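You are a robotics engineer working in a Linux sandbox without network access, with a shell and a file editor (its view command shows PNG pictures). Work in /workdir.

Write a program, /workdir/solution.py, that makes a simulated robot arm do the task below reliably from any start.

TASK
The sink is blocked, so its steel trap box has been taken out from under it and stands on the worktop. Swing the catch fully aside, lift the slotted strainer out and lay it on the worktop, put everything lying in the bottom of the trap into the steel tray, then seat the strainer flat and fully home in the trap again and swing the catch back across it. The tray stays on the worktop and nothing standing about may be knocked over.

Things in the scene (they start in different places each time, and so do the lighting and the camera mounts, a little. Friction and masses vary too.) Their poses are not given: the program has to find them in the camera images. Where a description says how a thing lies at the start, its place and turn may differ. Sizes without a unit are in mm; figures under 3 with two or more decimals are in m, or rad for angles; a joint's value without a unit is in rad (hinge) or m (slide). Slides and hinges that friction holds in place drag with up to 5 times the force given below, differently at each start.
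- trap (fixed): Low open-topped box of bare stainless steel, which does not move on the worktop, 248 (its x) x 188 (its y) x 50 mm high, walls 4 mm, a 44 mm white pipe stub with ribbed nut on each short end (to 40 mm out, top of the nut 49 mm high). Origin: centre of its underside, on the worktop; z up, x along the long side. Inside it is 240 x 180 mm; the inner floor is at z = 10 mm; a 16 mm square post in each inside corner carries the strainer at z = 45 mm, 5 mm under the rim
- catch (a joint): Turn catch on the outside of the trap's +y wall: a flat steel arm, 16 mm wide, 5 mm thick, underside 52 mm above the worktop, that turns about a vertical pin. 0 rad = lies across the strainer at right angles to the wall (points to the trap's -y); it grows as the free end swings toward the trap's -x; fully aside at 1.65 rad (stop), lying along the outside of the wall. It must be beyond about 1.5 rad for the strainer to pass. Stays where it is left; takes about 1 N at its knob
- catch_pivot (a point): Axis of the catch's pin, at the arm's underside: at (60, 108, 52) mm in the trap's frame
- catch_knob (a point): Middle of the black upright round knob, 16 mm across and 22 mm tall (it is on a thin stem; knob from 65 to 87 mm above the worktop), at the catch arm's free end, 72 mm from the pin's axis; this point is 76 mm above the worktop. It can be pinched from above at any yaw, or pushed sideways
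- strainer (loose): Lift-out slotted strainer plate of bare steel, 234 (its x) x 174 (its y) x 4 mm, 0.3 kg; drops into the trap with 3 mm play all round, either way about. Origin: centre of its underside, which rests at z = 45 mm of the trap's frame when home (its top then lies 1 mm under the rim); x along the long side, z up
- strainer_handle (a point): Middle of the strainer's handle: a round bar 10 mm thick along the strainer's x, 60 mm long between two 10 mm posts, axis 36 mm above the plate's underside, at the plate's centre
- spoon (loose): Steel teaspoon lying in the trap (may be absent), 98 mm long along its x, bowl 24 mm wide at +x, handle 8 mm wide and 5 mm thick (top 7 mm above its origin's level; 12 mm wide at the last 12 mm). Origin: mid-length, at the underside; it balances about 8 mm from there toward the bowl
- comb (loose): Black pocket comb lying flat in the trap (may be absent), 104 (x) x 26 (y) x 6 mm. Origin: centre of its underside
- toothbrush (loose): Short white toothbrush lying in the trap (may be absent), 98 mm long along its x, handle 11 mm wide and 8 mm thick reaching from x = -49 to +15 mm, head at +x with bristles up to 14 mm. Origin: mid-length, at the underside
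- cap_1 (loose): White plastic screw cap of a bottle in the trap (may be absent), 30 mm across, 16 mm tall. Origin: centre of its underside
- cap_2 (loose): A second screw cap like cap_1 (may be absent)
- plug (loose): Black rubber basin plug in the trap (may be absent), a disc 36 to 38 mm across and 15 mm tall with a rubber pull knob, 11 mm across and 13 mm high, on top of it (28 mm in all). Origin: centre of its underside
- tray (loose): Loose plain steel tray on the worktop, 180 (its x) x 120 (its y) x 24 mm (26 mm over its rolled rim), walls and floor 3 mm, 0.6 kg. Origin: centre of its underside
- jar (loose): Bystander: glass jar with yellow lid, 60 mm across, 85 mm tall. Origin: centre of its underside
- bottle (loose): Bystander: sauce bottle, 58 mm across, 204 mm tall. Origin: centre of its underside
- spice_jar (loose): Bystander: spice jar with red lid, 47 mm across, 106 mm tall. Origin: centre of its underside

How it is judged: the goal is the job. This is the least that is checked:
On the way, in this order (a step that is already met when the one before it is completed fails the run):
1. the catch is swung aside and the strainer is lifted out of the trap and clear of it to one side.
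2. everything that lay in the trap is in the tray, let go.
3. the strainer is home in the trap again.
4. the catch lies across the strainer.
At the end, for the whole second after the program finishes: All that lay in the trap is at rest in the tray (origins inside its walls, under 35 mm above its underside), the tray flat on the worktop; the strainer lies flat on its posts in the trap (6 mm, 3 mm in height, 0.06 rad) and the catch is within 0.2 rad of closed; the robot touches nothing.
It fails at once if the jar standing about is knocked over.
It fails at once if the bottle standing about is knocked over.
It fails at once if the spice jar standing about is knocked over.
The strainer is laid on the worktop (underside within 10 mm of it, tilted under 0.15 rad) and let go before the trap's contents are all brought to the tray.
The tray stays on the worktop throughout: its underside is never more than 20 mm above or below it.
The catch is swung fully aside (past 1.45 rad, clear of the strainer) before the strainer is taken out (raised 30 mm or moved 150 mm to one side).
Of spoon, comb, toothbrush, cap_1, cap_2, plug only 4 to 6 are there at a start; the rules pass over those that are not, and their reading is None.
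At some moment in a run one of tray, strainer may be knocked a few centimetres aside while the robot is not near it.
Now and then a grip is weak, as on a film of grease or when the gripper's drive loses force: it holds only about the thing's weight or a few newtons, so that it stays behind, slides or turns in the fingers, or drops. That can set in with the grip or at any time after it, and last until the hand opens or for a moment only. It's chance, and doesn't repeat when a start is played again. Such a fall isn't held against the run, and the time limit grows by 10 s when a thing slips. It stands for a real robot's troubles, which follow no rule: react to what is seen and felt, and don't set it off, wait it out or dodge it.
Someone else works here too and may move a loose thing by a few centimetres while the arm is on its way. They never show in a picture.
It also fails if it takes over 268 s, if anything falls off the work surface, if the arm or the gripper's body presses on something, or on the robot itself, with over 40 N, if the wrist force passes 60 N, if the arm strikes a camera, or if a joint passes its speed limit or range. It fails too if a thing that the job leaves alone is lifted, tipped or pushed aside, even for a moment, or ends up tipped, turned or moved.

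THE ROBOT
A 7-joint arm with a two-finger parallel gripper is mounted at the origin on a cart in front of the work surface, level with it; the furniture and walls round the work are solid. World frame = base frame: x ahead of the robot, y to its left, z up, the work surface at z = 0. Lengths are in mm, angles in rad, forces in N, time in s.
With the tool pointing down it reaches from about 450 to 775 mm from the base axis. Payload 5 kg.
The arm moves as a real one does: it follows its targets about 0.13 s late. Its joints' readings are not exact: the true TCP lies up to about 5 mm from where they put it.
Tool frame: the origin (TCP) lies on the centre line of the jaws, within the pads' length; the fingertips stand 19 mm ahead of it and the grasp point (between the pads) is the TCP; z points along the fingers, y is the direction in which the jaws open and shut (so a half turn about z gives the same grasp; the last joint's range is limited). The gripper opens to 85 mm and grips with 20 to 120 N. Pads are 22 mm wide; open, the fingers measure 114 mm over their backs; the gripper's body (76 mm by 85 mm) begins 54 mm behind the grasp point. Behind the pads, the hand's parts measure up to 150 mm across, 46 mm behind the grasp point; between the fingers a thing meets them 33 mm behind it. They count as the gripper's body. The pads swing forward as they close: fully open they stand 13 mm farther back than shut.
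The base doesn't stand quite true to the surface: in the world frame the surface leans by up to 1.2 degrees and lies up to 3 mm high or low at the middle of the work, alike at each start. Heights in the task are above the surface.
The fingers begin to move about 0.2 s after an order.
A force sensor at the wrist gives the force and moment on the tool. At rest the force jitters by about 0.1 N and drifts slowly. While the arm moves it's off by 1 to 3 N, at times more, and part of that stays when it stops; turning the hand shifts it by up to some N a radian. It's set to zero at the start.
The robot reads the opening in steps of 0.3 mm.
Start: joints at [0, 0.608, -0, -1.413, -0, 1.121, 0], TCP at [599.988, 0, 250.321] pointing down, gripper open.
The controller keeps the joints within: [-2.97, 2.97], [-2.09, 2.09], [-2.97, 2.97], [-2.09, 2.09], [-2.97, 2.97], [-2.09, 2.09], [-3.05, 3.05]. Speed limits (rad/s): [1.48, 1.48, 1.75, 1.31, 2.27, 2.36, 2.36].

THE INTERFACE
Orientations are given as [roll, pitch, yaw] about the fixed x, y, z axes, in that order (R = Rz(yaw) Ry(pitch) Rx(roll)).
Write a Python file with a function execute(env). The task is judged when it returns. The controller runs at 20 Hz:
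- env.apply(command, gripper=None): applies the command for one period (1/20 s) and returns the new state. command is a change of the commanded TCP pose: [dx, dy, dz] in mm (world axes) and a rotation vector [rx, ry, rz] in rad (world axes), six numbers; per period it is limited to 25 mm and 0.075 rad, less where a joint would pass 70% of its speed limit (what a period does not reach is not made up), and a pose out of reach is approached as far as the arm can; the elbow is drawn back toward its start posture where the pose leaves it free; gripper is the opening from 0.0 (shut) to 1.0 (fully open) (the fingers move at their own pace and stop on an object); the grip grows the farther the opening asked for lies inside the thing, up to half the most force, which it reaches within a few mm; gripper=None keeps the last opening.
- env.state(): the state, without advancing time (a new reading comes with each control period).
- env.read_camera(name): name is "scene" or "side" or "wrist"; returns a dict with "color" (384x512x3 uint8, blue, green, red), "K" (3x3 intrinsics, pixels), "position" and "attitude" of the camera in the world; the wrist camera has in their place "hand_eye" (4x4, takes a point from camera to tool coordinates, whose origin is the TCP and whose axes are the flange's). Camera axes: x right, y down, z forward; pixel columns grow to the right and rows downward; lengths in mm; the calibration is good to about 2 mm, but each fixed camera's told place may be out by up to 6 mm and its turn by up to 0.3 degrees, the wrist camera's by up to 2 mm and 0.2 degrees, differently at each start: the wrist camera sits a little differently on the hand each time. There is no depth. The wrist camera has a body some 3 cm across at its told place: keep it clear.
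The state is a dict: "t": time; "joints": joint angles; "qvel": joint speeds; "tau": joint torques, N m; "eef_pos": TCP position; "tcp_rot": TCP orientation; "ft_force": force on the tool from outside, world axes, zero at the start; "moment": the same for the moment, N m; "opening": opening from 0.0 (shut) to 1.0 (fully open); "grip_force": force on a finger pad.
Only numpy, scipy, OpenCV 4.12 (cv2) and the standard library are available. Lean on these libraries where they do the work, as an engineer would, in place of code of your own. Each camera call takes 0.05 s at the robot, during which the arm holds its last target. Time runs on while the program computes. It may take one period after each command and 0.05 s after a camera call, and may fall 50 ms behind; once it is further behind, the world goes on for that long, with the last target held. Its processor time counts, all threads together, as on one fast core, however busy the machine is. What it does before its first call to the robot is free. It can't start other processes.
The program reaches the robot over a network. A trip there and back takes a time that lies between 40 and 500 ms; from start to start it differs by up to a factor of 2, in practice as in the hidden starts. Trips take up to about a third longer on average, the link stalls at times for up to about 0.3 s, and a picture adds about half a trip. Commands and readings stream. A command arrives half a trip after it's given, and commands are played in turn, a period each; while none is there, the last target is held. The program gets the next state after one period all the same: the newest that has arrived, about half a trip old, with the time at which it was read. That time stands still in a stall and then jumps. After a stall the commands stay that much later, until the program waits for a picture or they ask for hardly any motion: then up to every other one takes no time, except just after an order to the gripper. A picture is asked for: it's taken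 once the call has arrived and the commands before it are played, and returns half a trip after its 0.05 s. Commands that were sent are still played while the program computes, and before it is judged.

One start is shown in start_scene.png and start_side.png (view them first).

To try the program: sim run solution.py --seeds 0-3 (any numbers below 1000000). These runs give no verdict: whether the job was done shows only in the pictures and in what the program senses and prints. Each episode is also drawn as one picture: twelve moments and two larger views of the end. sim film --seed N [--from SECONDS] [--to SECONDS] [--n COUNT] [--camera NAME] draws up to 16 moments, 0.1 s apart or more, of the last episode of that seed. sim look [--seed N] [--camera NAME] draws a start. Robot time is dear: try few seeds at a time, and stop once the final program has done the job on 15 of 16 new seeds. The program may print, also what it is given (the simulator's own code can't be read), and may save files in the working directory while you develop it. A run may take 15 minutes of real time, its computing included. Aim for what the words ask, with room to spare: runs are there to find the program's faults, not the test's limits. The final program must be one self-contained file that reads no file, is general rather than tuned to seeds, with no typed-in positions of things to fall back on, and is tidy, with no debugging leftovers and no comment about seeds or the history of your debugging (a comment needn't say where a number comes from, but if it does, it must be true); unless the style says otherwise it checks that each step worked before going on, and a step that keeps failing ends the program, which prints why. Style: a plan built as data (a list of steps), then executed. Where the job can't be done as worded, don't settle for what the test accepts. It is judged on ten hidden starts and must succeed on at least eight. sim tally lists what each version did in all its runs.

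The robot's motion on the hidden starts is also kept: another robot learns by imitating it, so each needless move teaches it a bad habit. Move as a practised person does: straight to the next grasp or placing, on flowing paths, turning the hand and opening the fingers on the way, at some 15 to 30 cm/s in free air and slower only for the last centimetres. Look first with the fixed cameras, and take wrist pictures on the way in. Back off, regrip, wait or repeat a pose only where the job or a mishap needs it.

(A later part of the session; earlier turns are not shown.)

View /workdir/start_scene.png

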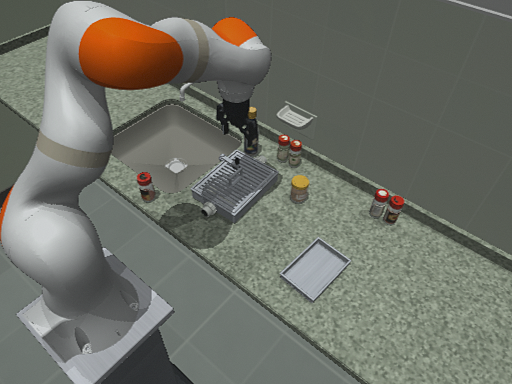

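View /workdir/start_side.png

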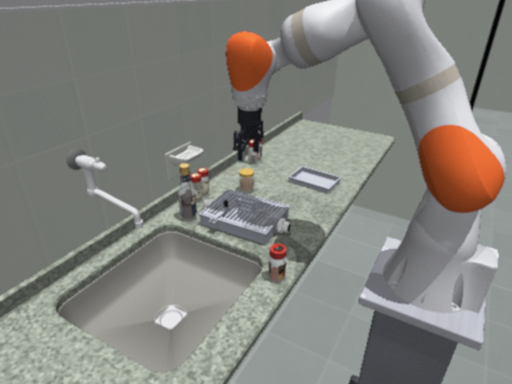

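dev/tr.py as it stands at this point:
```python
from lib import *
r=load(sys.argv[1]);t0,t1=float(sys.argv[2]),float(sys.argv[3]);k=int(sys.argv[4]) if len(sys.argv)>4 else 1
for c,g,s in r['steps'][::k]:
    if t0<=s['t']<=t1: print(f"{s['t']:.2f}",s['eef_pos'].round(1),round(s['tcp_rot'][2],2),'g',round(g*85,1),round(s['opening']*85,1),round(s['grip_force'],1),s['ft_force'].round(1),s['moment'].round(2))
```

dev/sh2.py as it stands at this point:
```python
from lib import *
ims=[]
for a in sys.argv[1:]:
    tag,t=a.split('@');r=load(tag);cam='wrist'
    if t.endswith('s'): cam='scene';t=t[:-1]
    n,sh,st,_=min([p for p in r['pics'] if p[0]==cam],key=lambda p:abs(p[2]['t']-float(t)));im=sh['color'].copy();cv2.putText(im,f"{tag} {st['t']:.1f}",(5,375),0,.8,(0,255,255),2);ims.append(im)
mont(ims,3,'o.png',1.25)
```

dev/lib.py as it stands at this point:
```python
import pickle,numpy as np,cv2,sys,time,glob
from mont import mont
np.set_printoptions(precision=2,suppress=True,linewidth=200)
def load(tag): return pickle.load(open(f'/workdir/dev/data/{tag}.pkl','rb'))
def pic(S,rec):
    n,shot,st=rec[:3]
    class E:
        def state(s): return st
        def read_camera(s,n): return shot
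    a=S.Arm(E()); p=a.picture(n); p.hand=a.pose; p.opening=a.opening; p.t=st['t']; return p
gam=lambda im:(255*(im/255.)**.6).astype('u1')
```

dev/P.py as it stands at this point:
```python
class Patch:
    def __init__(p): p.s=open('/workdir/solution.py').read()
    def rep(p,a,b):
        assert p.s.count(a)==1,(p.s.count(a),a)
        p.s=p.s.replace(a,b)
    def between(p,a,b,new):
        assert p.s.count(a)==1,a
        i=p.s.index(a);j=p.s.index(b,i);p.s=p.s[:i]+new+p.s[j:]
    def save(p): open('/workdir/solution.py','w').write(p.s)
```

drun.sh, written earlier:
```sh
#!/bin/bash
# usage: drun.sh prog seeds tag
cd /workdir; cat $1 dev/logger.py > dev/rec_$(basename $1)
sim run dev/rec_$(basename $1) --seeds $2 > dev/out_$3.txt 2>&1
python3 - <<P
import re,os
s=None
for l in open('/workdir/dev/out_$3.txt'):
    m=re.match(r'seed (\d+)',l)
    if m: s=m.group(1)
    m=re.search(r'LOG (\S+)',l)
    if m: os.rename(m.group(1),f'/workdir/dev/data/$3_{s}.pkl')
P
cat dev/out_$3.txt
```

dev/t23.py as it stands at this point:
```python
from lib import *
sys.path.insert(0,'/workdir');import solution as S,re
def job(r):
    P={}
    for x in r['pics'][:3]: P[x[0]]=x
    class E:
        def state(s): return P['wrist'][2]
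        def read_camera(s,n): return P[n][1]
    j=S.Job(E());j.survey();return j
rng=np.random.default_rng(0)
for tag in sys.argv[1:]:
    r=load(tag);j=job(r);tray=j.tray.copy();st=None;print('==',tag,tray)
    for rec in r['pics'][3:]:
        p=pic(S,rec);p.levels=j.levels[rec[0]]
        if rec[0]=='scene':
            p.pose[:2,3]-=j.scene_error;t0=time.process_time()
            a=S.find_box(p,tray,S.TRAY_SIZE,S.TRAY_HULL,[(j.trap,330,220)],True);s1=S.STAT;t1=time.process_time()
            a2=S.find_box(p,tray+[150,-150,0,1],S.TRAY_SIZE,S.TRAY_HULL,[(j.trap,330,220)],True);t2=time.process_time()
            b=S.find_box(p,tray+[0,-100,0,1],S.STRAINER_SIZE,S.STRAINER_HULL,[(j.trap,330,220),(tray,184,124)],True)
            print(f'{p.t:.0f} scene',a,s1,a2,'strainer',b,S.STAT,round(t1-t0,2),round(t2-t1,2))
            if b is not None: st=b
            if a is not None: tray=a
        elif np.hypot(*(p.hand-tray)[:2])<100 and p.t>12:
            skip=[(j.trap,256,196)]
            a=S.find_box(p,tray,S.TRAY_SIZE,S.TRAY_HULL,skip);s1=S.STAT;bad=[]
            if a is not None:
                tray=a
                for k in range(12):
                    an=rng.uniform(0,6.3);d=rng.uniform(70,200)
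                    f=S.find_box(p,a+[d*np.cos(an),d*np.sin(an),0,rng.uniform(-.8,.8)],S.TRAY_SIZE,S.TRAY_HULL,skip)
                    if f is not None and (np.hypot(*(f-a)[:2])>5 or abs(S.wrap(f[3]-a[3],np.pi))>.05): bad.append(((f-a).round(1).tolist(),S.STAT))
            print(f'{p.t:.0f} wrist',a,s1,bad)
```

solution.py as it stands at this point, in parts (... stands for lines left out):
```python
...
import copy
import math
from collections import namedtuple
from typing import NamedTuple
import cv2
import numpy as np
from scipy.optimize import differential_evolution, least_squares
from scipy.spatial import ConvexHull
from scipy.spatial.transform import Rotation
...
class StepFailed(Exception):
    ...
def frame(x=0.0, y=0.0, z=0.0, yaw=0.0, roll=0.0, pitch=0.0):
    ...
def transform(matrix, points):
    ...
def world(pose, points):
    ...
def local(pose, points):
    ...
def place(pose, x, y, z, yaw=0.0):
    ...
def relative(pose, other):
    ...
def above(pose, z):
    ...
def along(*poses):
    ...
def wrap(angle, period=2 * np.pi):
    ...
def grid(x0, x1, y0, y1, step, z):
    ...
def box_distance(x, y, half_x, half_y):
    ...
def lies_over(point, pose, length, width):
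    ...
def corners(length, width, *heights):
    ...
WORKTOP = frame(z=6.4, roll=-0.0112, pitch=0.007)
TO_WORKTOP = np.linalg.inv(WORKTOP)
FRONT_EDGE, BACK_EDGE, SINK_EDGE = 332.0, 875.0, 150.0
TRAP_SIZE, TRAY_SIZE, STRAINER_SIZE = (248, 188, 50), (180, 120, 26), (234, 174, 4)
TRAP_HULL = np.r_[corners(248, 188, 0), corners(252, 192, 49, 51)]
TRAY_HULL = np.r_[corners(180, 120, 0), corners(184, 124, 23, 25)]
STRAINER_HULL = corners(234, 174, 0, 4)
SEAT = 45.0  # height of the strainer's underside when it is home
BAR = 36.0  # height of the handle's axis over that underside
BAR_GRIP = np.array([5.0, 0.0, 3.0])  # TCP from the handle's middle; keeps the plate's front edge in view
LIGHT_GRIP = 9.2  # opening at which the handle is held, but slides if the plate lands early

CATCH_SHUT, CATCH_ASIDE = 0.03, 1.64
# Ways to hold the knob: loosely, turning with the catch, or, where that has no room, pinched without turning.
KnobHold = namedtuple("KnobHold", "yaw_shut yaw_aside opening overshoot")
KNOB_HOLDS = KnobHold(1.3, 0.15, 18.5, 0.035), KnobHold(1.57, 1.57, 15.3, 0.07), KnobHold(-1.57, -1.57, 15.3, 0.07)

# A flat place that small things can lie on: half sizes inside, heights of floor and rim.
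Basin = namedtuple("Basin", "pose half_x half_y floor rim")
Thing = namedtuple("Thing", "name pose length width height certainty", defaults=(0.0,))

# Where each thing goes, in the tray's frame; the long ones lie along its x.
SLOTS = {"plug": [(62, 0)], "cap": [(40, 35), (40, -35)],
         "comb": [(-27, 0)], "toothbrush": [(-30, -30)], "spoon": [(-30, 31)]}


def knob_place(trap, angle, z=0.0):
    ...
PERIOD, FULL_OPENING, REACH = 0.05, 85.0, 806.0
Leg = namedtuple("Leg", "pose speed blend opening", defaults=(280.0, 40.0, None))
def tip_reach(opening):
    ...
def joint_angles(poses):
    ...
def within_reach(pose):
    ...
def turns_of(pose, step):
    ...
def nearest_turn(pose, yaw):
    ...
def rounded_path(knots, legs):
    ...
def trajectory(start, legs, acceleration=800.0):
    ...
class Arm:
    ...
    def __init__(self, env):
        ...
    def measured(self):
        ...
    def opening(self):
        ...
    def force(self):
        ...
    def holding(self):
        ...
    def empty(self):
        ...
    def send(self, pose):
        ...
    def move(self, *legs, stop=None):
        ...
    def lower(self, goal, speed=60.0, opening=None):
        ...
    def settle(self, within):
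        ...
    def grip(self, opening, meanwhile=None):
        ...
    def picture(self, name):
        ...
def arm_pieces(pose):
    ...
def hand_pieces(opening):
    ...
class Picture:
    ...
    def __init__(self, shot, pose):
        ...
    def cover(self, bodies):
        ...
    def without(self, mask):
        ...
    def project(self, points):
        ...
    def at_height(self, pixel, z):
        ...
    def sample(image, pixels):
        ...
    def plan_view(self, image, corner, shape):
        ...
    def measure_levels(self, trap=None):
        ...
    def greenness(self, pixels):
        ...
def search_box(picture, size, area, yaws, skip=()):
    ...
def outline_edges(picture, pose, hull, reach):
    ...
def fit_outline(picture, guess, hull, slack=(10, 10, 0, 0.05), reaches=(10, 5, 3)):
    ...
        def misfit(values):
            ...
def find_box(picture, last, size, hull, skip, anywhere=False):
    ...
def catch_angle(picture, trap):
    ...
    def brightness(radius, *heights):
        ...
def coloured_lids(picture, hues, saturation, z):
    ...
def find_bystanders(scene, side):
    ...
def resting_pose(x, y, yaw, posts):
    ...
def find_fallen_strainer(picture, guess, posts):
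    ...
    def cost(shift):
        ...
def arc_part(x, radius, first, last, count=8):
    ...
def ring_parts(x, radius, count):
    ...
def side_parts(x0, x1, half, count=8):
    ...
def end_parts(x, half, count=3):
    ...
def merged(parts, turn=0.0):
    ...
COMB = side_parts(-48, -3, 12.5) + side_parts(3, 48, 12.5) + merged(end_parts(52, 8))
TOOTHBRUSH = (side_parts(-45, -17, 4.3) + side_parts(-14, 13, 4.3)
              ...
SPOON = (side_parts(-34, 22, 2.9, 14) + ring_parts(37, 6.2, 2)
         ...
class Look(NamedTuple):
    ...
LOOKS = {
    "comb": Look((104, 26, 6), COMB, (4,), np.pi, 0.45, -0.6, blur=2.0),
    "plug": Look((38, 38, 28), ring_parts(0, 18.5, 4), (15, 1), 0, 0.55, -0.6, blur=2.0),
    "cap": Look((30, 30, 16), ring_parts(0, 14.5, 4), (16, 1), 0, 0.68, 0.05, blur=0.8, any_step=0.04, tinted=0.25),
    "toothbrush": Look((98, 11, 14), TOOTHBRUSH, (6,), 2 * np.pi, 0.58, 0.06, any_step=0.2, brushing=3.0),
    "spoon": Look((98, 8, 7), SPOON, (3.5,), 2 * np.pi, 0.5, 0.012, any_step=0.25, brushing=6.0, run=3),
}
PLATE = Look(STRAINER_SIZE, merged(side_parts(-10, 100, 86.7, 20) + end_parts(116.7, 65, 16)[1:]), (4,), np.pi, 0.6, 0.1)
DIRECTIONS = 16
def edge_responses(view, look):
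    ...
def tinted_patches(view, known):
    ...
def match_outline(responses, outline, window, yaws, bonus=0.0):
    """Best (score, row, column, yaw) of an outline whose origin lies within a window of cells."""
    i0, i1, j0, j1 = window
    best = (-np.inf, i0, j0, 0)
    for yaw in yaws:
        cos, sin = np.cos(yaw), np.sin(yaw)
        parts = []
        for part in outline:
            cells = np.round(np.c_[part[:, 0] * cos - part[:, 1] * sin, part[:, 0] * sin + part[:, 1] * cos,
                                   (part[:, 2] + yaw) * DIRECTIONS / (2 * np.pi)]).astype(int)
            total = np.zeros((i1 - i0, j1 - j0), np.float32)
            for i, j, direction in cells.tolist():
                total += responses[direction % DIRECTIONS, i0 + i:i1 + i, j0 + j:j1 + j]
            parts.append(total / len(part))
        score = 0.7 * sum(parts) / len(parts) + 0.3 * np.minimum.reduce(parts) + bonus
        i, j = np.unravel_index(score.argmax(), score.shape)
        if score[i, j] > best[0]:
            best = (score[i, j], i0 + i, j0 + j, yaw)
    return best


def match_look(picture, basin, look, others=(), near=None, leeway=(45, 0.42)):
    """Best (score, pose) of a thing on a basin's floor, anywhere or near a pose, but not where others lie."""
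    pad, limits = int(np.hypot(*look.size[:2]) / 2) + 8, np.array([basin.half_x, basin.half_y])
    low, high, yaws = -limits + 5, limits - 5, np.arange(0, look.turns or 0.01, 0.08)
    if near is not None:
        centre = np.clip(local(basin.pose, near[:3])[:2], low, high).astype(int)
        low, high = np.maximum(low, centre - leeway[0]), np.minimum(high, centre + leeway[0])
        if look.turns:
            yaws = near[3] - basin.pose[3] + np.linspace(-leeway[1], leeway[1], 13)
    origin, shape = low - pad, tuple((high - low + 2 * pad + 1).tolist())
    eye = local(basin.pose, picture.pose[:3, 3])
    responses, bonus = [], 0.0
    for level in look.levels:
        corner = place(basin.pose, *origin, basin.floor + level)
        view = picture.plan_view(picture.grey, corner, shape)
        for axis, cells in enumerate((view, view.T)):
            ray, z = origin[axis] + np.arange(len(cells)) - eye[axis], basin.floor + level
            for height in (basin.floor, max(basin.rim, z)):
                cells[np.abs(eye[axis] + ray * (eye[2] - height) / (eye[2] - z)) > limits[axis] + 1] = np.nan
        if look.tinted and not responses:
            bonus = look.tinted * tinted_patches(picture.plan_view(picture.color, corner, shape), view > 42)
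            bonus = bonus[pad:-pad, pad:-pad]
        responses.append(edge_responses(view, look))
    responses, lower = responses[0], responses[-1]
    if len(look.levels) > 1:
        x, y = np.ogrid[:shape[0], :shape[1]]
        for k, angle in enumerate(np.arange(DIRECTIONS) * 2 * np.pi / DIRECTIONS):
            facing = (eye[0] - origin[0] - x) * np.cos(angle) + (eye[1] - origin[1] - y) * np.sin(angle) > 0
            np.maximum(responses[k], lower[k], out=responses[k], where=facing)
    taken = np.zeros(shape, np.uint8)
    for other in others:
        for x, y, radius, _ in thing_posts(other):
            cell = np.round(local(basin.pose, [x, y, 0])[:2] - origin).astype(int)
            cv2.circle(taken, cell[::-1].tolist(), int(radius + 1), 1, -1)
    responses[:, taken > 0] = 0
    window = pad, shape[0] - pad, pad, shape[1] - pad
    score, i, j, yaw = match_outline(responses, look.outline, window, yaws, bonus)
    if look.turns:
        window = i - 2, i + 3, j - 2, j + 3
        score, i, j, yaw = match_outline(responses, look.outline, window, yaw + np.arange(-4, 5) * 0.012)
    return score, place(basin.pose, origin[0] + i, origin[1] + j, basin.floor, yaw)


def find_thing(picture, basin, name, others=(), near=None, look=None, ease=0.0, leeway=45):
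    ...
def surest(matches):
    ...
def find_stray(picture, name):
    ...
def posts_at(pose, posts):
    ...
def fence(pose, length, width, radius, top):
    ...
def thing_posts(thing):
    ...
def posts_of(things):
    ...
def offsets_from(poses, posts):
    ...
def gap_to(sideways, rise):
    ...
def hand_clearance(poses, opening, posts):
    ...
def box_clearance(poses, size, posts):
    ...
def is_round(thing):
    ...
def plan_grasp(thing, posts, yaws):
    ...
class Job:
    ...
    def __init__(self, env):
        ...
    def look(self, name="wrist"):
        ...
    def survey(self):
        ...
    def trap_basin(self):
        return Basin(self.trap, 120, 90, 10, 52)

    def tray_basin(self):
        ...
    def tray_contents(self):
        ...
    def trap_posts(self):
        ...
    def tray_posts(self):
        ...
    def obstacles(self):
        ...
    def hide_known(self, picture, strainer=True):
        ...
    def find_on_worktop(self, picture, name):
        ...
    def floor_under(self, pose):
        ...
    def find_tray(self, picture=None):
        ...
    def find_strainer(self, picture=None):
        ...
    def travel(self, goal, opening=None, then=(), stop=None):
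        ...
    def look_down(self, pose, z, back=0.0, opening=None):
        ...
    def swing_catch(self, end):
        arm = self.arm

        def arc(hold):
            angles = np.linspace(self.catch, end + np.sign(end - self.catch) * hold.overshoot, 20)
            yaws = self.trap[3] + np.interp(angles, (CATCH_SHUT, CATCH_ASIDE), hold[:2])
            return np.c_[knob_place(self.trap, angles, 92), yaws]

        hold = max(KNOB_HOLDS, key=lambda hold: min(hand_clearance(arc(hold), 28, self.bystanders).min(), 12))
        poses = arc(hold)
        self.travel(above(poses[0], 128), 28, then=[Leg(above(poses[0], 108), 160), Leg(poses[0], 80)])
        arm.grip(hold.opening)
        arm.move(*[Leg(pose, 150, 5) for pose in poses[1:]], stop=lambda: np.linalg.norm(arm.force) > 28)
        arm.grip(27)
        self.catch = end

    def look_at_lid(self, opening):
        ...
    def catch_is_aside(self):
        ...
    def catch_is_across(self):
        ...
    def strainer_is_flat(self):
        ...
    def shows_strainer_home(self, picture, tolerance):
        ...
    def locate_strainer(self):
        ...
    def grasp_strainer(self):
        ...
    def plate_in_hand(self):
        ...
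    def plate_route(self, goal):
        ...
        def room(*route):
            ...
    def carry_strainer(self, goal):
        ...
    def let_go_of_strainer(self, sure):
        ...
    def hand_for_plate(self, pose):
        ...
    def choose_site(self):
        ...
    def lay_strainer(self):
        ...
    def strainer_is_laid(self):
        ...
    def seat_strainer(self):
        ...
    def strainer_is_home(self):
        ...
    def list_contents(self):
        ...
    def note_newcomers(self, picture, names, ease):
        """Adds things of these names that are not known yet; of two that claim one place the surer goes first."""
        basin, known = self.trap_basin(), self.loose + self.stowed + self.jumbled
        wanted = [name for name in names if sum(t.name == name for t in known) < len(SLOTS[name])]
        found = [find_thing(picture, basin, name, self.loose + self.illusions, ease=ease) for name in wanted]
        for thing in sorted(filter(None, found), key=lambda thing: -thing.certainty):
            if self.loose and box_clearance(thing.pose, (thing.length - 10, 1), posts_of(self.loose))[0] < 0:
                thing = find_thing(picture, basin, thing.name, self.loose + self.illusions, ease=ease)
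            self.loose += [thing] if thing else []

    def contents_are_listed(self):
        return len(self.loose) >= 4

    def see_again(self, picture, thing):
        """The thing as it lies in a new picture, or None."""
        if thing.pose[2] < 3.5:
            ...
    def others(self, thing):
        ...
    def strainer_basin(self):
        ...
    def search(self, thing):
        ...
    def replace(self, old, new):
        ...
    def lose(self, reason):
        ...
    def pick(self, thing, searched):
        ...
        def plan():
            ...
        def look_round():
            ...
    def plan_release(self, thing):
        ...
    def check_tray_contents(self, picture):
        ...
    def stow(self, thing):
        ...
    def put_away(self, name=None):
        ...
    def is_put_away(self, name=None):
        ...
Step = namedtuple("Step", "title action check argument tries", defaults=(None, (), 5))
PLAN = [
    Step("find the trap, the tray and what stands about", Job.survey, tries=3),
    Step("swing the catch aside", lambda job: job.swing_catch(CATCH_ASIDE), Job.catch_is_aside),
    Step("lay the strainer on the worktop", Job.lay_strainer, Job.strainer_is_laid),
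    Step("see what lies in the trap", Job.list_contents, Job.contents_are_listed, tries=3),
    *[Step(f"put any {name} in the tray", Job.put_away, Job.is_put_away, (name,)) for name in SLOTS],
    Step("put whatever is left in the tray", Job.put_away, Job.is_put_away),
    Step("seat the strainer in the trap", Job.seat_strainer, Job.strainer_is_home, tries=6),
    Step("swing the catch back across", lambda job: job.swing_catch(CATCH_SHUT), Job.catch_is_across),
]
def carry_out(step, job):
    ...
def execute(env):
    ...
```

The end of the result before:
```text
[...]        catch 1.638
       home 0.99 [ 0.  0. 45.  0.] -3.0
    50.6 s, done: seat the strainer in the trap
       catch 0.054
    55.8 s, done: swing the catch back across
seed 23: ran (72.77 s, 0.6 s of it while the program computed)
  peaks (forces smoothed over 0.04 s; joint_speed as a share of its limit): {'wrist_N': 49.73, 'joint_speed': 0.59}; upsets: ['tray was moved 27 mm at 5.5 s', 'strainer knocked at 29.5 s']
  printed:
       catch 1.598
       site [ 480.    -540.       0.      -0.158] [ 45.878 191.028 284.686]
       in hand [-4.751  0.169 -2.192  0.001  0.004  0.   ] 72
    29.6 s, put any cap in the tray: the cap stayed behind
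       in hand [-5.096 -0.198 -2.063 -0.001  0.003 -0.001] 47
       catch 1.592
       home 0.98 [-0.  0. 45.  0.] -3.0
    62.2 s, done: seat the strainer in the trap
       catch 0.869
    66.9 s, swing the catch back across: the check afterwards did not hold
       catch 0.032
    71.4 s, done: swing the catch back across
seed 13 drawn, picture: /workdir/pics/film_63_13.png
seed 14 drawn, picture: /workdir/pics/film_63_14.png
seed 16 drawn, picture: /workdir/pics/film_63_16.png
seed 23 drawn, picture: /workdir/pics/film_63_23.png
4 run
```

```bash
cd /workdir/dev && python3 tr.py k_14 50 53.2 2; echo; python3 tr.py k_23 63.6 66.2 2; sed -n '/^seed 14/,/done: put any plug/p' out_k.txt | tail -22;  sed -n '/^seed 13/,/seat the str/p' out_k.txt | tail -22; python3 sh2.py k_14@13.2 k_14@16 k_14@53.6 k_23@66.8 k_13@40 k_13@45.5; cd ..; sim film --seed 14 --from 51 --to 52.8 --n 8 --camera wrist
```

View /workdir/dev/o.png

```text
50.00 [516.1  16.6 137.8] 1.05 g 28.0 28.1 0.0 [ 0.3 -0.9  0.9] [ 0.01 -0.01  0.01]
50.11 [513.6  26.4 136.1] 1.19 g 28.0 28.1 0.0 [-0.4  0.5  0.1] [ 0.02 -0.02 -0.01]
50.21 [511.2  35.6 134.6] 1.32 g 28.0 28.1 0.0 [ 0.9 -0.3 -0.4] [ 0.01 -0.02 -0.  ]
50.31 [509.   44.6 133.1] 1.46 g 28.0 28.1 0.0 [ 0.8  0.1 -0.5] [0.03 0.   0.  ]
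50.40 [506.9  52.3 131.8] 1.57 g 28.0 28.1 0.0 [0.6 0.4 0.1] [0.04 0.01 0.01]
50.51 [505.3  58.8 128.9] 1.66 g 28.0 28.1 0.0 [-0.   1.2  1.2] [ 0.06  0.   -0.  ]
50.61 [504.7  61.3 120.9] 1.7 g 28.0 28.1 0.0 [ 0.5  0.6 -0. ] [ 0.04 -0.01  0.01]
50.71 [504.3  61.9 111.3] 1.71 g 28.0 28.1 0.0 [-0.4  0.5 -0.4] [ 0.02 -0.01  0.  ]
50.81 [504.2  61.9 102.9] 1.71 g 28.0 28.1 0.0 [-0.1  0.4 -0.7] [ 0.01 -0.01  0.  ]
50.91 [504.   61.9  96.9] 1.71 g 15.3 28.1 0.0 [ 0.   0.4 -1.6] [ 0.02 -0.01 -0.  ]
51.00 [504.   61.9  94.8] 1.71 g 15.3 28.1 0.0 [ 0.1  0.2 -0.7] [ 0.01 -0.01  0.01]
51.11 [504.1  61.9  94.3] 1.71 g 15.3 21.0 0.0 [ 0.5  0.1 -0.5] [ 0.01 -0.01 -0.  ]
51.21 [504.2  61.9  94.2] 1.71 g 15.3 15.4 8.6 [0.4 0.3 1.2] [ 0.05 -0.09  0.  ]
51.31 [504.2  61.6  94.2] 1.71 g 15.3 15.4 8.6 [-0.4  4.4  1.2] [ 0.79  0.16 -0.  ]
51.41 [504.8  57.5  94.3] 1.71 g 15.3 15.4 8.7 [-3.8  5.8  1.9] [0.99 0.73 0.06]
51.51 [507.1  47.5  94.2] 1.71 g 15.3 15.4 9.3 [-11.1   2.3   5.1] [0.39 2.28 0.03]
51.61 [511.9  34.7  94.2] 1.71 g 15.3 15.4 10.8 [-20.2  -4.9  10. ] [-0.94  4.23  0.05]
51.71 [519.2  22.3  94.1] 1.71 g 27.0 15.4 16.0 [-30.6 -14.   18.4] [-3.13  6.47  0.21]
51.81 [526.7  12.9  94.1] 1.71 g 27.0 15.4 18.0 [-30.7 -25.   22.4] [-5.05  6.99  0.38]
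51.91 [529.2  10.2  94.1] 1.71 g 27.0 16.0 14.7 [-27.  -22.4  17.1] [-4.41  5.75  0.33]
52.01 [532.3  11.4  94.5] 1.71 g 27.0 26.9 0.0 [0.4 0.4 0.1] [ 0.03 -0.05 -0.  ]
52.10 [532.5  11.5  94.6] 1.71 g 27.0 26.9 0.0 [ 0.3  0.3 -0.2] [ 0.   -0.01 -0.  ]
52.21 [532.5  11.5  96.4] 1.71 g 27.0 26.9 0.0 [-0.2  0.4 -1.6] [ 0.02 -0.03 -0.02]
52.31 [532.5  11.1 102.8] 1.7 g 27.0 26.9 0.0 [0.  0.2 0.6] [ 0.03 -0.01  0.01]
52.40 [532.7   9.4 109.4] 1.65 g 27.0 26.9 0.0 [1.1 1.2 0.9] [ 0.03 -0.02  0.01]
52.51 [532.6   5.4 114.1] 1.54 g 27.0 26.9 0.0 [ 0.  -0.3  0. ] [ 0.02 -0.01 -0.  ]
52.61 [532.5   0.8 117.4] 1.42 g 27.0 26.9 0.0 [0.1 1.7 0.8] [ 0.01 -0.   -0.01]
52.70 [532.5  -3.5 120.4] 1.3 g 27.0 26.9 0.0 [0.3 0.4 0.6] [-0. -0. -0.]
52.80 [532.4  -8.3 123.5] 1.17 g 27.0 26.9 0.0 [-0.3  0.7  0.1] [ 0.02 -0.01 -0.  ]
52.91 [532.4 -13.5 126.9] 1.03 g 27.0 26.9 0.0 [-1.  -0.3  0.1] [ 0.01 -0.02 -0.  ]
53.01 [532.3 -18.3 130.1] 0.9 g 27.0 26.9 0.0 [-0.2 -0.3  0.8] [ 0.02  0.   -0.01]
53.11 [532.3 -23.1 133.2] 0.76 g 27.0 26.9 0.0 [ 0.4 -0.9  0.6] [ 0.01 -0.02 -0.01]

63.67 [522.6  34.5 129.8] 1.35 g 28.0 28.1 0.0 [-0.7  1.1  1.7] [ 0.06 -0.01 -0.01]
63.77 [522.8  37.6 122.7] 1.4 g 28.0 28.1 0.0 [-0.8  1.3  0.8] [ 0.04 -0.02 -0.01]
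63.88 [522.7  38.3 112.9] 1.41 g 28.0 28.1 0.0 [-0.9  1.2 -0.5] [ 0.01 -0.01 -0.01]
63.98 [522.6  38.4 104.4] 1.41 g 28.0 28.1 0.0 [-0.7  0.8 -0.8] [ 0.01 -0.02 -0.02]
64.08 [522.5  38.4  97.7] 1.41 g 15.3 28.1 0.0 [-0.6  0.7 -0.8] [ 0.   -0.02 -0.01]
64.17 [522.4  38.4  95.2] 1.41 g 15.3 28.1 0.0 [-0.9  0.5 -0.6] [-0.   -0.02 -0.02]
64.28 [522.5  38.3  94.5] 1.41 g 15.3 23.4 0.0 [-0.9  1.  -0.3] [ 0.02 -0.02 -0.02]
64.38 [522.   38.4  94.3] 1.41 g 15.3 15.4 8.7 [-7.3  2.   5.8] [ 0.23  1.2  -0.04]
64.47 [522.   38.3  94.3] 1.41 g 15.3 15.4 8.9 [-7.5  4.1  5.6] [ 0.54  1.37 -0.04]
64.58 [521.6  35.1  94.3] 1.41 g 15.3 15.4 8.9 [-8.4  6.6  5.6] [0.82 1.64 0.01]
64.67 [520.9  26.9  94.3] 1.41 g 15.3 15.4 9.4 [-14.7   4.9   8. ] [ 0.66  2.82 -0.01]
64.77 [521.5  13.8  94.4] 1.41 g 15.3 15.4 11.2 [-23.9   0.8  12.7] [-0.04  4.8   0.03]
64.88 [524.8  -1.3  94.3] 1.41 g 27.0 15.4 16.3 [-36.   -6.3  20. ] [-1.52  7.33  0.18]
64.97 [529.3 -12.8  94.3] 1.41 g 27.0 15.4 18.8 [-41.1 -17.1  24.7] [-3.35  8.62  0.34]
65.08 [531.7 -17.7  94.3] 1.41 g 27.0 15.4 18.0 [-40.1 -19.   24.4] [-3.87  8.43  0.41]
65.17 [534.8 -17.5  94.7] 1.41 g 27.0 26.3 0.0 [0.1 1.6 0.2] [ 0.03 -0.09 -0.03]
65.28 [535.5 -17.2  94.9] 1.41 g 27.0 26.9 0.0 [-1.2  1.2 -0.1] [ 0.01 -0.04 -0.03]
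65.38 [535.4 -17.3  96.1] 1.41 g 27.0 26.9 0.0 [-1.   1.4 -1.3] [ 0.01 -0.02 -0.04]
65.47 [535.4 -17.5 101.8] 1.4 g 27.0 26.9 0.0 [-0.8  1.6 -1. ] [ 0.02 -0.02 -0.02]
65.58 [535.  -19.  109.2] 1.36 g 27.0 26.9 0.1 [-0.5  1.3 -0.1] [ 0.05  0.01 -0.01]
65.67 [534.  -22.  113.5] 1.27 g 27.0 26.9 0.0 [-0.5  0.1  0.1] [ 0.03 -0.02 -0.02]
65.78 [532.4 -26.5 117.2] 1.14 g 27.0 26.9 0.0 [0.1 0.2 0.4] [ 0.01 -0.02 -0.01]
65.88 [530.9 -31.  120.4] 1.01 g 27.0 26.9 0.0 [-0.6  0.5  0.2] [ 0.01 -0.01 -0.01]
65.97 [529.4 -35.5 123.6] 0.88 g 27.0 26.9 0.0 [-1.2  0.7  0.1] [ 0.01 -0.02 -0.  ]
66.08 [527.9 -40.  126.8] 0.75 g 27.0 26.9 0.0 [-1.8  0.1  0.1] [-0.   -0.02 -0.01]
66.17 [526.5 -44.1 129.6] 0.63 g 27.0 26.9 0.0 [ 0.   0.6 -0.1] [ 0.02 -0.   -0.01]
       match comb 0.2 [-117.     68.     10.      1.48]
       match cap 0.52 [62. 49. 10.  0.]
       match cap 0.52 [62. 49. 10.  0.]
       match spoon 0.88 [ 71.   -31.    10.     1.61]
    16.3 s, done: see what lies in the trap
       grasp [522.13   0.78  34.54  -1.43] 54 11.0
       match plug 0.82 [-2. 51. 10.  0.]
       grasp [521.85   2.76  34.54  -1.43] 54 11.0
       tray shift True [-0.06 -0.11  0.   -0.  ]
       match cap 0.51 [60. 50. 10.  0.]
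       match comb 0.21 [-117.    -48.     10.      1.63]
    LOG /workdir/dev/data/r_4736.pkl
       gripped 32.2 [-4.4  0.7 18. ]
       release [62.   0.  11.5  0. ] 5.9
       tray shift False [1.78 1.52 0.   0.  ]
       release [62.   0.  11.5  0. ] 5.9
       strainer shift True [-3.09 -0.33  0.   -0.  ]
    21.6 s, done: put any plug in the tray
seed 14 drawn, picture: /workdir/pics/film_63_14.png
seed 16 drawn, picture: /workdir/pics/film_63_16.png
seed 23 drawn, picture: /workdir/pics/film_63_23.png
4 run
       match cap 0.51 [-22.  39.  10.   0.]
       gripped 5.3 [-0.1  0.1  5.2]
       release [-30.  31.   9.   0.] 3.3
       tray shift False [ 1.55  0.99  0.   -0.  ]
       match plug 0.81 [63.  1.  3.  0.]
       match comb 0.33 [-26.     0.     3.     0.01]
       match toothbrush 0.54 [-30.   -30.     3.     0.04]
       release [-30.  31.   9.   0.] 3.3
       strainer shift True [-0.06 -0.03  0.   -0.  ]
    38.3 s, done: put any spoon in the tray
    38.3 s, done: put whatever is left in the tray
       strainer shift False [ 2.94 -0.73  0.    0.  ]
       in hand [-5.43  -0.781 -3.931  0.    -0.002 -0.03 ] 51
       eased 9.2 13.7
       catch 1.618
       home 0.97 [ 0. -0. 45.  0.] -3.0
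    47.7 s, done: seat the strainer in the trap
seed 13 drawn, picture: /workdir/pics/film_63_13.png
seed 14 drawn, picture: /workdir/pics/film_63_14.png
seed 16 drawn, picture: /workdir/pics/film_63_16.png
seed 23 drawn, picture: /workdir/pics/film_63_23.png
4 run
picture: /workdir/pics/part_9_14.png
```

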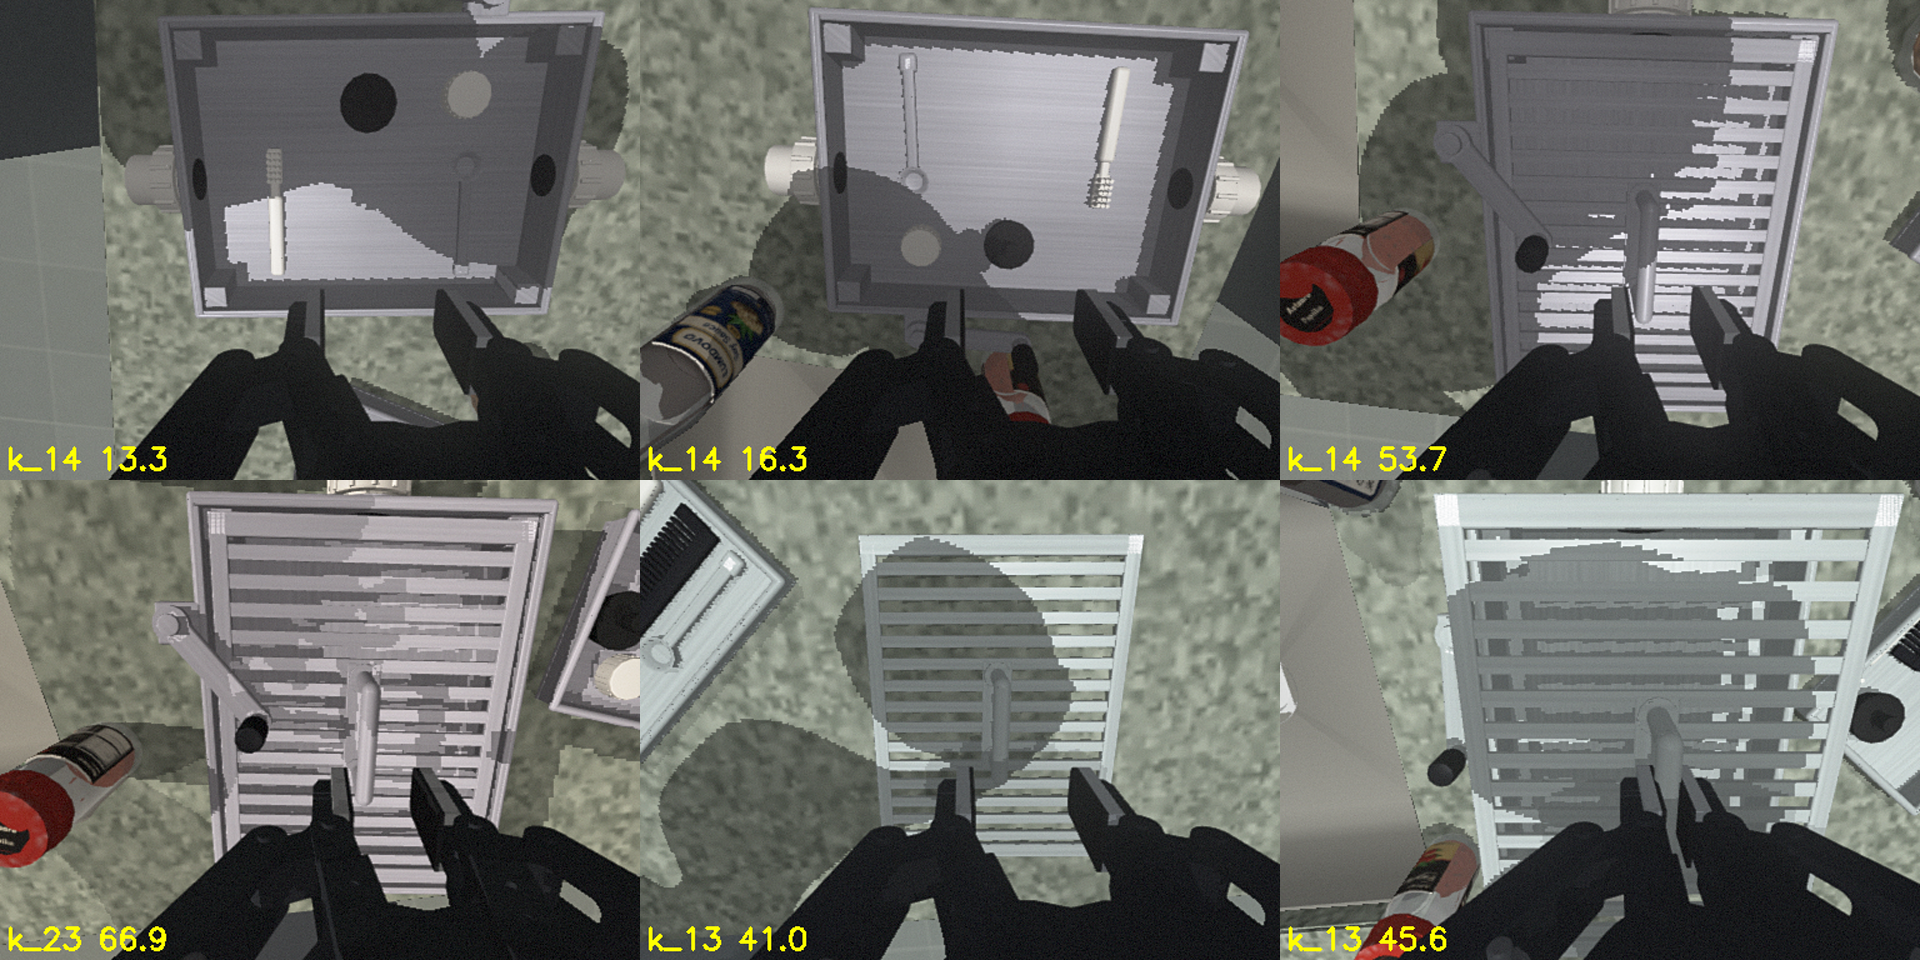

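```bash
cd /workdir/dev && cat > t28.py <<'E'
from lib import *
sys.path.insert(0,'/workdir');import solution as S
exec(open('t23.py').read().split('rng=')[0].split('import solution as S,re')[1])
for s in range(24):
    r=load(f'start_{s}')
    if 'pics' not in r: print(r.keys());break
    j=job(r);an=np.linspace(0,1.68,20);out=[]
    for z in (92,97):
      for ys,ya in ((1.3,.15),(1.3,.5),(1.3,-.4),(2.0,.15)):
        P=np.c_[S.knob_place(j.trap,an,z),j.trap[3]+np.interp(an,(.03,1.64),(ys,ya))]
        out.append(round(S.hand_clearance(P,26,j.bystanders).min()))
    print(s,out,[np.round(S.local(j.trap,[b[0],b[1],0])[:2]).tolist() for b in j.bystanders[[1,3]]])
E
python3 t28.py; sed -n '/^seed 14/,/13.3 s/p' out_k.txt | grep match
```

```text
dict_keys(['state', 'scene', 'side', 'wrist'])
       match comb 0.18 [ 45.   -38.    10.     2.56]
       match plug 0.86 [-2. 49. 10.  0.]
       match cap 1.19 [64. 54. 10.  0.]
       match cap 0.44 [62. 52. 10.  0.]
       match toothbrush 0.88 [-68.   -31.    10.     1.57]
       match spoon 0.49 [-68.   -43.    10.     4.68]
```

```bash
cd /workdir/dev && sed -i "s/    if 'pics' not in r: print(r.keys());break/    r={'pics':[(n,r[n],r['state']) for n in ('scene','side','wrist')]}/" t28.py && python3 t28.py; cat > t29.py <<'E'
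from lib import *
sys.path.insert(0,'/workdir');import solution as S,io,contextlib
exec(open('t23.py').read().split('rng=')[0].split('import solution as S,re')[1])
def one(tag):
    r=load(tag);j=job(r);b=j.trap_basin();grips=[]
    st=r['steps']
    for i in range(1,len(st)-12):
        if st[i][1]==0 and st[i-1][1]>0:
            s=st[i+10][2];s0=st[i+3][2];l=S.local(j.trap,S.transform(S.TO_WORKTOP,s0['eef_pos']));o=max(x[2]['opening']*85*(x[2]['grip_force']>50) for x in st[i:i+12])
            if abs(l[0])<120 and abs(l[1])<90 and l[2]<55 and o>3:
                k=min(dict(cap=26.7,plug=32.6,comb=23.5,toothbrush=8.6,spoon=5.3).items(),key=lambda a:abs(a[1]-o))[0]
                grips.append((s0['t'],S.Thing(k,S.place(j.trap,l[0],l[1],10,s0['tcp_rot'][2]-j.trap[3]),*S.LOOKS[k].size)))
    out=[]
    for n in ('spoon','toothbrush'):
        me=[g for g in grips if g[1].name==n];row=[]
        for rec in r['pics']:
            l=S.local(j.trap,rec[2]['eef_pos']);t=rec[2]['t']
            if rec[0]!='wrist' or t<9 or abs(l[0])>125 or abs(l[1])>100 or rec[2]['opening']<.25 or 140<l[2]<160 or t>(me[0][0] if me else grips[-1][0]): continue
            p=pic(S,rec);oth=[g[1] for g in grips if g[0]>t and g[1].name!=n]
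            sc,po=S.match_look(p,b,S.LOOKS[n],oth)
            if me:
                ok=np.hypot(*(po-me[0][1].pose)[:2])<16
                tr=max(S.match_look(p,b,S.LOOKS[n],oth,me[0][1].pose+[0,0,0,a],(10,.15))[0] for a in (0,np.pi))
                row.append(f'{tr:.2f}'+('' if ok else '*'))
            else: row.append(f'{sc:.2f}{S.relative(j.trap,po)[:2].round().astype(int).tolist()}')
        out.append(f"{tag} {n} {'YES' if me else 'no '} "+' '.join(row))
    return out
import multiprocessing as mp
R=sum(mp.Pool(4).map(one,sys.argv[1:]),[])
for x in sorted(R,key=lambda x:x.split()[1:3]): print(x)
E
python3 t29.py e_0 f_1 b_2 d_3 b_4 b_5 e_6 e_7 h_8 i_9 j_11 k_13 k_14 k_16 a_22 k_23
```

```text
0 [77, 77, 77, 83, 81, 81, 81, 87] [[183.0, 244.0], [266.0, 142.0]]
1 [88, 88, 88, 92, 88, 88, 88, 92] [[228.0, 135.0], [276.0, -14.0]]
2 [57, 72, 65, 56, 57, 72, 65, 56] [[161.0, 170.0], [247.0, 56.0]]
3 [49, 49, 49, 45, 49, 49, 49, 45] [[181.0, 125.0], [229.0, -3.0]]
4 [9, 24, 25, 9, 9, 24, 25, 9] [[113.0, 166.0], [261.0, 53.0]]
5 [34, 41, 32, 19, 34, 41, 32, 19] [[140.0, 141.0], [209.0, 19.0]]
6 [53, 53, 53, 49, 53, 53, 53, 49] [[221.0, 35.0], [264.0, -59.0]]
7 [21, 21, 21, 30, 21, 21, 21, 30] [[184.0, 81.0], [241.0, -20.0]]
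8 [38, 38, 38, 42, 38, 38, 38, 42] [[187.0, 106.0], [292.0, 55.0]]
9 [44, 44, 44, 36, 44, 44, 44, 36] [[172.0, 125.0], [229.0, -39.0]]
10 [100, 102, 102, 100, 101, 104, 104, 101] [[184.0, 229.0], [249.0, 114.0]]
11 [12, 22, 28, 12, 12, 22, 28, 12] [[112.0, 176.0], [200.0, 54.0]]
12 [35, 35, 35, 43, 35, 35, 35, 43] [[204.0, 69.0], [242.0, -13.0]]
13 [52, 49, 62, 52, 52, 53, 62, 52] [[156.0, 173.0], [209.0, 26.0]]
14 [6, 6, 5, 6, 6, 6, 5, 6] [[210.0, 120.0], [299.0, -18.0]]
15 [79, 92, 85, 72, 79, 92, 85, 72] [[183.0, 172.0], [312.0, 77.0]]
16 [63, 63, 63, 65, 63, 63, 63, 65] [[203.0, 125.0], [240.0, 24.0]]
17 [82, 82, 82, 86, 86, 86, 86, 90] [[246.0, 256.0], [305.0, 160.0]]
18 [63, 63, 63, 49, 63, 63, 63, 49] [[175.0, 144.0], [252.0, 62.0]]
19 [59, 55, 59, 43, 59, 59, 59, 43] [[165.0, 149.0], [251.0, 35.0]]
20 [53, 53, 53, 38, 53, 53, 53, 38] [[167.0, 137.0], [277.0, 41.0]]
21 [55, 55, 55, 57, 55, 55, 55, 57] [[225.0, 56.0], [308.0, -41.0]]
22 [85, 85, 85, 87, 85, 85, 85, 87] [[255.0, 61.0], [294.0, -65.0]]
23 [11, 11, 13, 11, 14, 16, 17, 14] [[179.0, 211.0], [303.0, 96.0]]
e_0 spoon YES 0.84 0.31 0.64 0.37* 0.92 0.82 0.51
f_1 spoon YES 0.55* 0.78 0.46 0.10* 0.74 0.76 0.84
b_2 spoon YES 0.71 0.34* 0.60 0.62 0.74 0.82
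d_3 spoon YES 0.67 0.32 0.24* 0.26* 0.70
b_4 spoon YES 0.92 0.11* 0.75 0.45 0.94 0.90
e_6 spoon YES 0.77 0.38 0.70 0.13* 0.87 0.89 0.62
e_7 spoon YES 0.83 0.43 0.37 0.70 0.66 0.67 0.54 0.62
i_9 spoon YES 0.89 0.11* 0.38* 0.56 0.80 0.88 0.64
j_11 spoon YES 0.59 0.11* 0.55 0.30 0.64
k_13 spoon YES 0.64 0.18* 0.75 0.60 0.69
k_14 spoon YES 0.71 0.89 0.90 0.94 0.76 0.66
k_16 spoon YES 0.88 0.42 0.11* 0.75 0.61
a_22 spoon YES 0.91 0.12* 0.16* 0.91 0.80 0.87 0.80 0.91
k_23 spoon YES 0.73 0.38 0.13* 0.66 0.62 0.73 0.70 0.68
b_5 spoon no  0.31[88, -35] 0.28[17, 2] 0.27[-76, 13] 0.31[-111, -14] 0.27[-85, -31]
h_8 spoon no  0.63[-67, 37] 0.32[-83, 79] 0.30[-79, 56] 0.33[-62, 52] 0.34[113, 22] 0.30[-112, -47] 0.32[46, -44] 0.30[0, -11] 0.32[-78, 1]
e_0 toothbrush YES 0.75 0.15* 0.20* 0.23* 0.83 0.74
f_1 toothbrush YES 0.58* 0.76 0.11* 0.10* 0.79 0.78
b_2 toothbrush YES 0.77 0.11* 0.10* 0.63 0.74
d_3 toothbrush YES 0.69 0.57 0.18* 0.70
b_4 toothbrush YES 0.63* 0.27* 0.10* 0.58* 0.57*
e_6 toothbrush YES 0.81 0.13* 0.15* 0.21* 0.77 0.70
h_8 toothbrush YES 0.51* 0.63 0.14* 0.15* 0.10* 0.65 0.62* 0.65 0.63
k_13 toothbrush YES 0.83 0.32 0.69 0.71
k_14 toothbrush YES 0.88 0.83 0.67 0.40 0.82
k_16 toothbrush YES 0.70 0.20* 0.18* 0.72
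a_22 toothbrush YES 0.68 0.28* 0.18* 0.68 0.69
k_23 toothbrush YES 0.74 0.50 0.40 0.62 0.60* 0.67 0.70
b_5 toothbrush no  0.32[111, 28] 0.32[109, 25] 0.28[-40, 9] 0.34[-109, -18] 0.37[32, 11]
e_7 toothbrush no  0.32[-112, -8] 0.53[-112, 23] 0.28[-49, -8] 0.27[2, 39] 0.28[-110, -51] 0.27[-55, 83] 0.44[70, -81] 0.51[-109, -5]
i_9 toothbrush no  0.53[110, 27] 0.45[110, 25] 0.29[-16, -47] 0.48[109, 25] 0.55[107, 26] 0.52[109, -24] 0.52[111, -39] 0.49[111, -13] 0.55[110, -25] 0.50[111, 2]
j_11 toothbrush no  0.36[-112, 24] 0.35[-111, 19] 0.34[-108, 24] 0.22[-113, 53] 0.41[61, -39]
```

```bash
cd /workdir/dev && python3 - <<'E'
from P import *
p=Patch();rep=p.rep;between=p.between
between("# Ways to hold the knob","# A flat place",'''# Ways to hold the knob: loosely, turning with the catch, or, where that has no room, pinched without turning.
# A pinched knob is moved slowly, as the lagging arm would otherwise cut the arc and strain at the pin.
KnobHold = namedtuple("KnobHold", "yaw_shut yaw_aside opening overshoot speed")
KNOB_HOLDS = (KnobHold(1.3, 0.15, 18.5, 0.035, 150), KnobHold(1.3, -0.4, 18.5, 0.035, 150),
              KnobHold(1.57, 1.57, 15.3, 0.05, 60), KnobHold(-1.57, -1.57, 15.3, 0.05, 60))

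''')
rep("Leg(pose, 150, 5) for pose in poses[1:]","Leg(pose, hold.speed, 5) for pose in poses[1:]")
rep("np.linalg.norm(arm.force) > 28","np.linalg.norm(arm.force) > 25")
rep('''# A flat place that small things can lie on: half sizes inside, heights of floor and rim.
Basin = namedtuple("Basin", "pose half_x half_y floor rim")''','''# A flat place that small things can lie on: half sizes inside, heights of floor and rim, and how near to its
# walls the middle of a thing is looked for.
Basin = namedtuple("Basin", "pose half_x half_y floor rim margin", defaults=(5,))''')
rep("Basin(self.trap, 120, 90, 10, 52)","Basin(self.trap, 120, 90, 10, 52, 16)")
rep("low, high, yaws = -limits + 5, limits - 5,","low, high, yaws = basin.margin - limits, limits - basin.margin,")
rep('''    """Best (score, row, column, yaw) of an outline whose origin lies within a window of cells."""''','''    """For each yaw the best (score, row, column, yaw) of an outline whose origin lies within a window of cells."""''')
rep("    best = (-np.inf, i0, j0, 0)\n","    matches = []\n")
rep('''        if score[i, j] > best[0]:
            best = (score[i, j], i0 + i, j0 + j, yaw)
    return best
''','''        matches.append((score[i, j], i0 + i, j0 + j, yaw))
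    return matches
''')
between("    score, i, j, yaw = match_outline(responses, look.outline, window, yaws, bonus)","    return score, place(",'''    matches = match_outline(responses, look.outline, window, yaws, bonus)
    if look.turns:
        for _, i, j, yaw in sorted(matches)[-4 if near is None else -1:]:
            window = i - 2, i + 3, j - 2, j + 3
            matches += match_outline(responses, look.outline, window, yaw + np.arange(-3, 4) * 0.014)
    score, i, j, yaw = max(matches)
''')
between("        found = [find_thing(picture, basin, name, self.loose + self.illusions, ease=ease)","    def contents_are_listed",'''        best = [find_thing(picture, basin, name, self.loose + self.illusions, ease=1) for name in wanted]
        count = len(self.loose)
        for thing in sorted(best, key=lambda thing: -thing.certainty):
            new = posts_of(self.loose[count:])
            if len(new) and box_clearance(thing.pose, (thing.length - 10, 1), new)[0] < 0:
                thing = find_thing(picture, basin, thing.name, self.loose + self.illusions, ease=1)
            self.loose += [thing] if thing.certainty > -ease else []

''')
p.save()
E
python3 t29.py e_0 f_1 b_2 d_3 b_4 b_5 e_6 e_7 h_8 i_9 j_11 k_13 k_14 k_16 a_22 k_23 | grep " no "; python3 - <<'E'
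from lib import *
import glob
for tag in 'e_0 e_6 e_7 k_13 k_14 k_16 k_23 d_3 j_11 i_9 b_4'.split():
    st=load(tag)['steps'];T=np.array([s[2]['t'] for s in st]);F=np.array([np.linalg.norm(s[2]['ft_force']) for s in st])
    print(tag,'open',F[T<5.5].max().round(),'close',F[T>T[-1]-4.5].max().round(),'all',F.max().round())
E
```

```bash
cd /workdir; dev/drun.sh solution.py 14,23,10,12 l >/dev/null; grep -vE "grasp|LOG|match|release|eased|shift|gripped|done: (put|find|see|swing the catch as|lay)" dev/out_l.txt
```

```text
b_5 spoon no  0.31[90, 44] 0.28[17, 2] 0.27[-76, 13] 0.26[14, 20] 0.28[32, 17]
h_8 spoon no  0.65[-67, 37] 0.29[-5, -44] 0.31[-79, 56] 0.33[-62, 52] 0.33[-33, 71] 0.29[-70, -6] 0.33[75, -52] 0.30[1, -10] 0.31[-78, 2]
b_5 toothbrush no  0.31[88, -29] 0.31[-5, 5] 0.28[-40, 8] 0.30[9, 23] 0.37[28, 34]
e_7 toothbrush no  0.31[56, -43] 0.33[-103, -19] 0.28[-49, -8] 0.28[6, 58] 0.27[11, 73] 0.27[-45, 23] 0.36[94, -74] 0.40[-104, -53]
i_9 toothbrush no  0.31[102, -22] 0.30[102, 28] 0.29[-16, -47] 0.31[101, 25] 0.31[-5, -13] 0.31[102, -24] 0.46[102, -30] 0.32[102, -27] 0.32[102, -25] 0.32[103, 15]
j_11 toothbrush no  0.32[94, -15] 0.24[94, 1] 0.29[61, -20] 0.22[5, 25] 0.40[61, -39]
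e_0 open 4.0 close 4.0 all 28.0
e_6 open 9.0 close 10.0 all 35.0
e_7 open 10.0 close 10.0 all 19.0
k_13 open 5.0 close 4.0 all 27.0
k_14 open 9.0 close 6.0 all 46.0
k_16 open 11.0 close 12.0 all 30.0
k_23 open 14.0 close 5.0 all 51.0
d_3 open 8.0 close 8.0 all 21.0
j_11 open 7.0 close 4.0 all 24.0
i_9 open 10.0 close 10.0 all 25.0
b_4 open 20.0 close 4.0 all 20.0
```

```text
seed 14: ran (58.71 s, 0.71 s of it while the program computed)
  peaks (forces smoothed over 0.04 s; joint_speed as a share of its limit): {'wrist_N': 31.71, 'joint_speed': 0.54}
  printed:
       catch 1.65
       site [ 488.    -500.       0.      -0.262] [ 47.247 171.551 227.902]
       in hand [-5.195 -0.224 -3.133 -0.001  0.009 -0.004] 72
       in hand [-5.023 -0.14  -3.964  0.001 -0.    -0.003] 58
       catch 1.636
       home 0.96 [ 0.  0. 45.  0.] -3.0
    47.9 s, done: seat the strainer in the trap
       catch 1.054
    52.9 s, swing the catch back across: the check afterwards did not hold
       catch 0.047
    57.3 s, done: swing the catch back across
seed 23: ran (67.18 s, 0.67 s of it while the program computed)
  peaks (forces smoothed over 0.04 s; joint_speed as a share of its limit): {'wrist_N': 20.14, 'joint_speed': 0.59}; upsets: ['tray was moved 27 mm at 5.6 s', 'strainer knocked at 29.5 s']
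  printed:
       catch 1.625
       site [ 480.    -540.       0.      -0.152] [ 45.636 191.253 284.839]
       in hand [-4.632  0.291 -2.073  0.001  0.003  0.   ] 72
       in hand [-5.058 -0.256 -2.088 -0.002  0.001  0.   ] 49
       catch 1.635
       home 0.98 [-1.  0. 45.  0.] -2.0
    60.2 s, done: seat the strainer in the trap
       catch 0.036
    65.8 s, done: swing the catch back across
seed 10: ran (59.91 s, 1.0 s of it while the program computed)
  peaks (forces smoothed over 0.04 s; joint_speed as a share of its limit): {'wrist_N': 16.47, 'joint_speed': 0.56}; upsets: ['tray knocked at 14.6 s']
  printed:
       catch 1.642
       site [ 472.    -596.       0.      -0.137] [ 42.993 208.525 322.388]
       in hand [-6.185  1.659 -4.744  0.001  0.007 -0.001] 72
       in hand [-4.772  1.442 -5.278  0.004  0.002 -0.002] 58
       catch 1.634
       home 0.97 [ 0.  0. 45.  0.] -3.0
    53.5 s, done: seat the strainer in the trap
       catch 0.068
    58.6 s, done: swing the catch back across
seed 12: ran (59.18 s, 0.86 s of it while the program computed)
  peaks (forces smoothed over 0.04 s; joint_speed as a share of its limit): {'wrist_N': 14.47, 'joint_speed': 0.57}; upsets: ['tray knocked at 13.6 s']
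  printed:
       catch 1.634
       site [ 520.    -476.       0.      -0.127] [ 45.723 148.598 317.368]
       in hand [-6.424  0.294 -2.068  0.002  0.01  -0.002] 72
       in hand [-5.345 -0.055 -2.855 -0.001  0.009 -0.004] 31
       catch 1.629
       home 0.99 [-0.  1. 45.  0.] -2.0
    52.9 s, done: seat the strainer in the trap
       catch 0.04
    57.9 s, done: swing the catch back across
seed 10 drawn, picture: /workdir/pics/film_67_10.png
seed 12 drawn, picture: /workdir/pics/film_67_12.png
seed 14 drawn, picture: /workdir/pics/film_67_14.png
seed 23 drawn, picture: /workdir/pics/film_67_23.png
4 run
```

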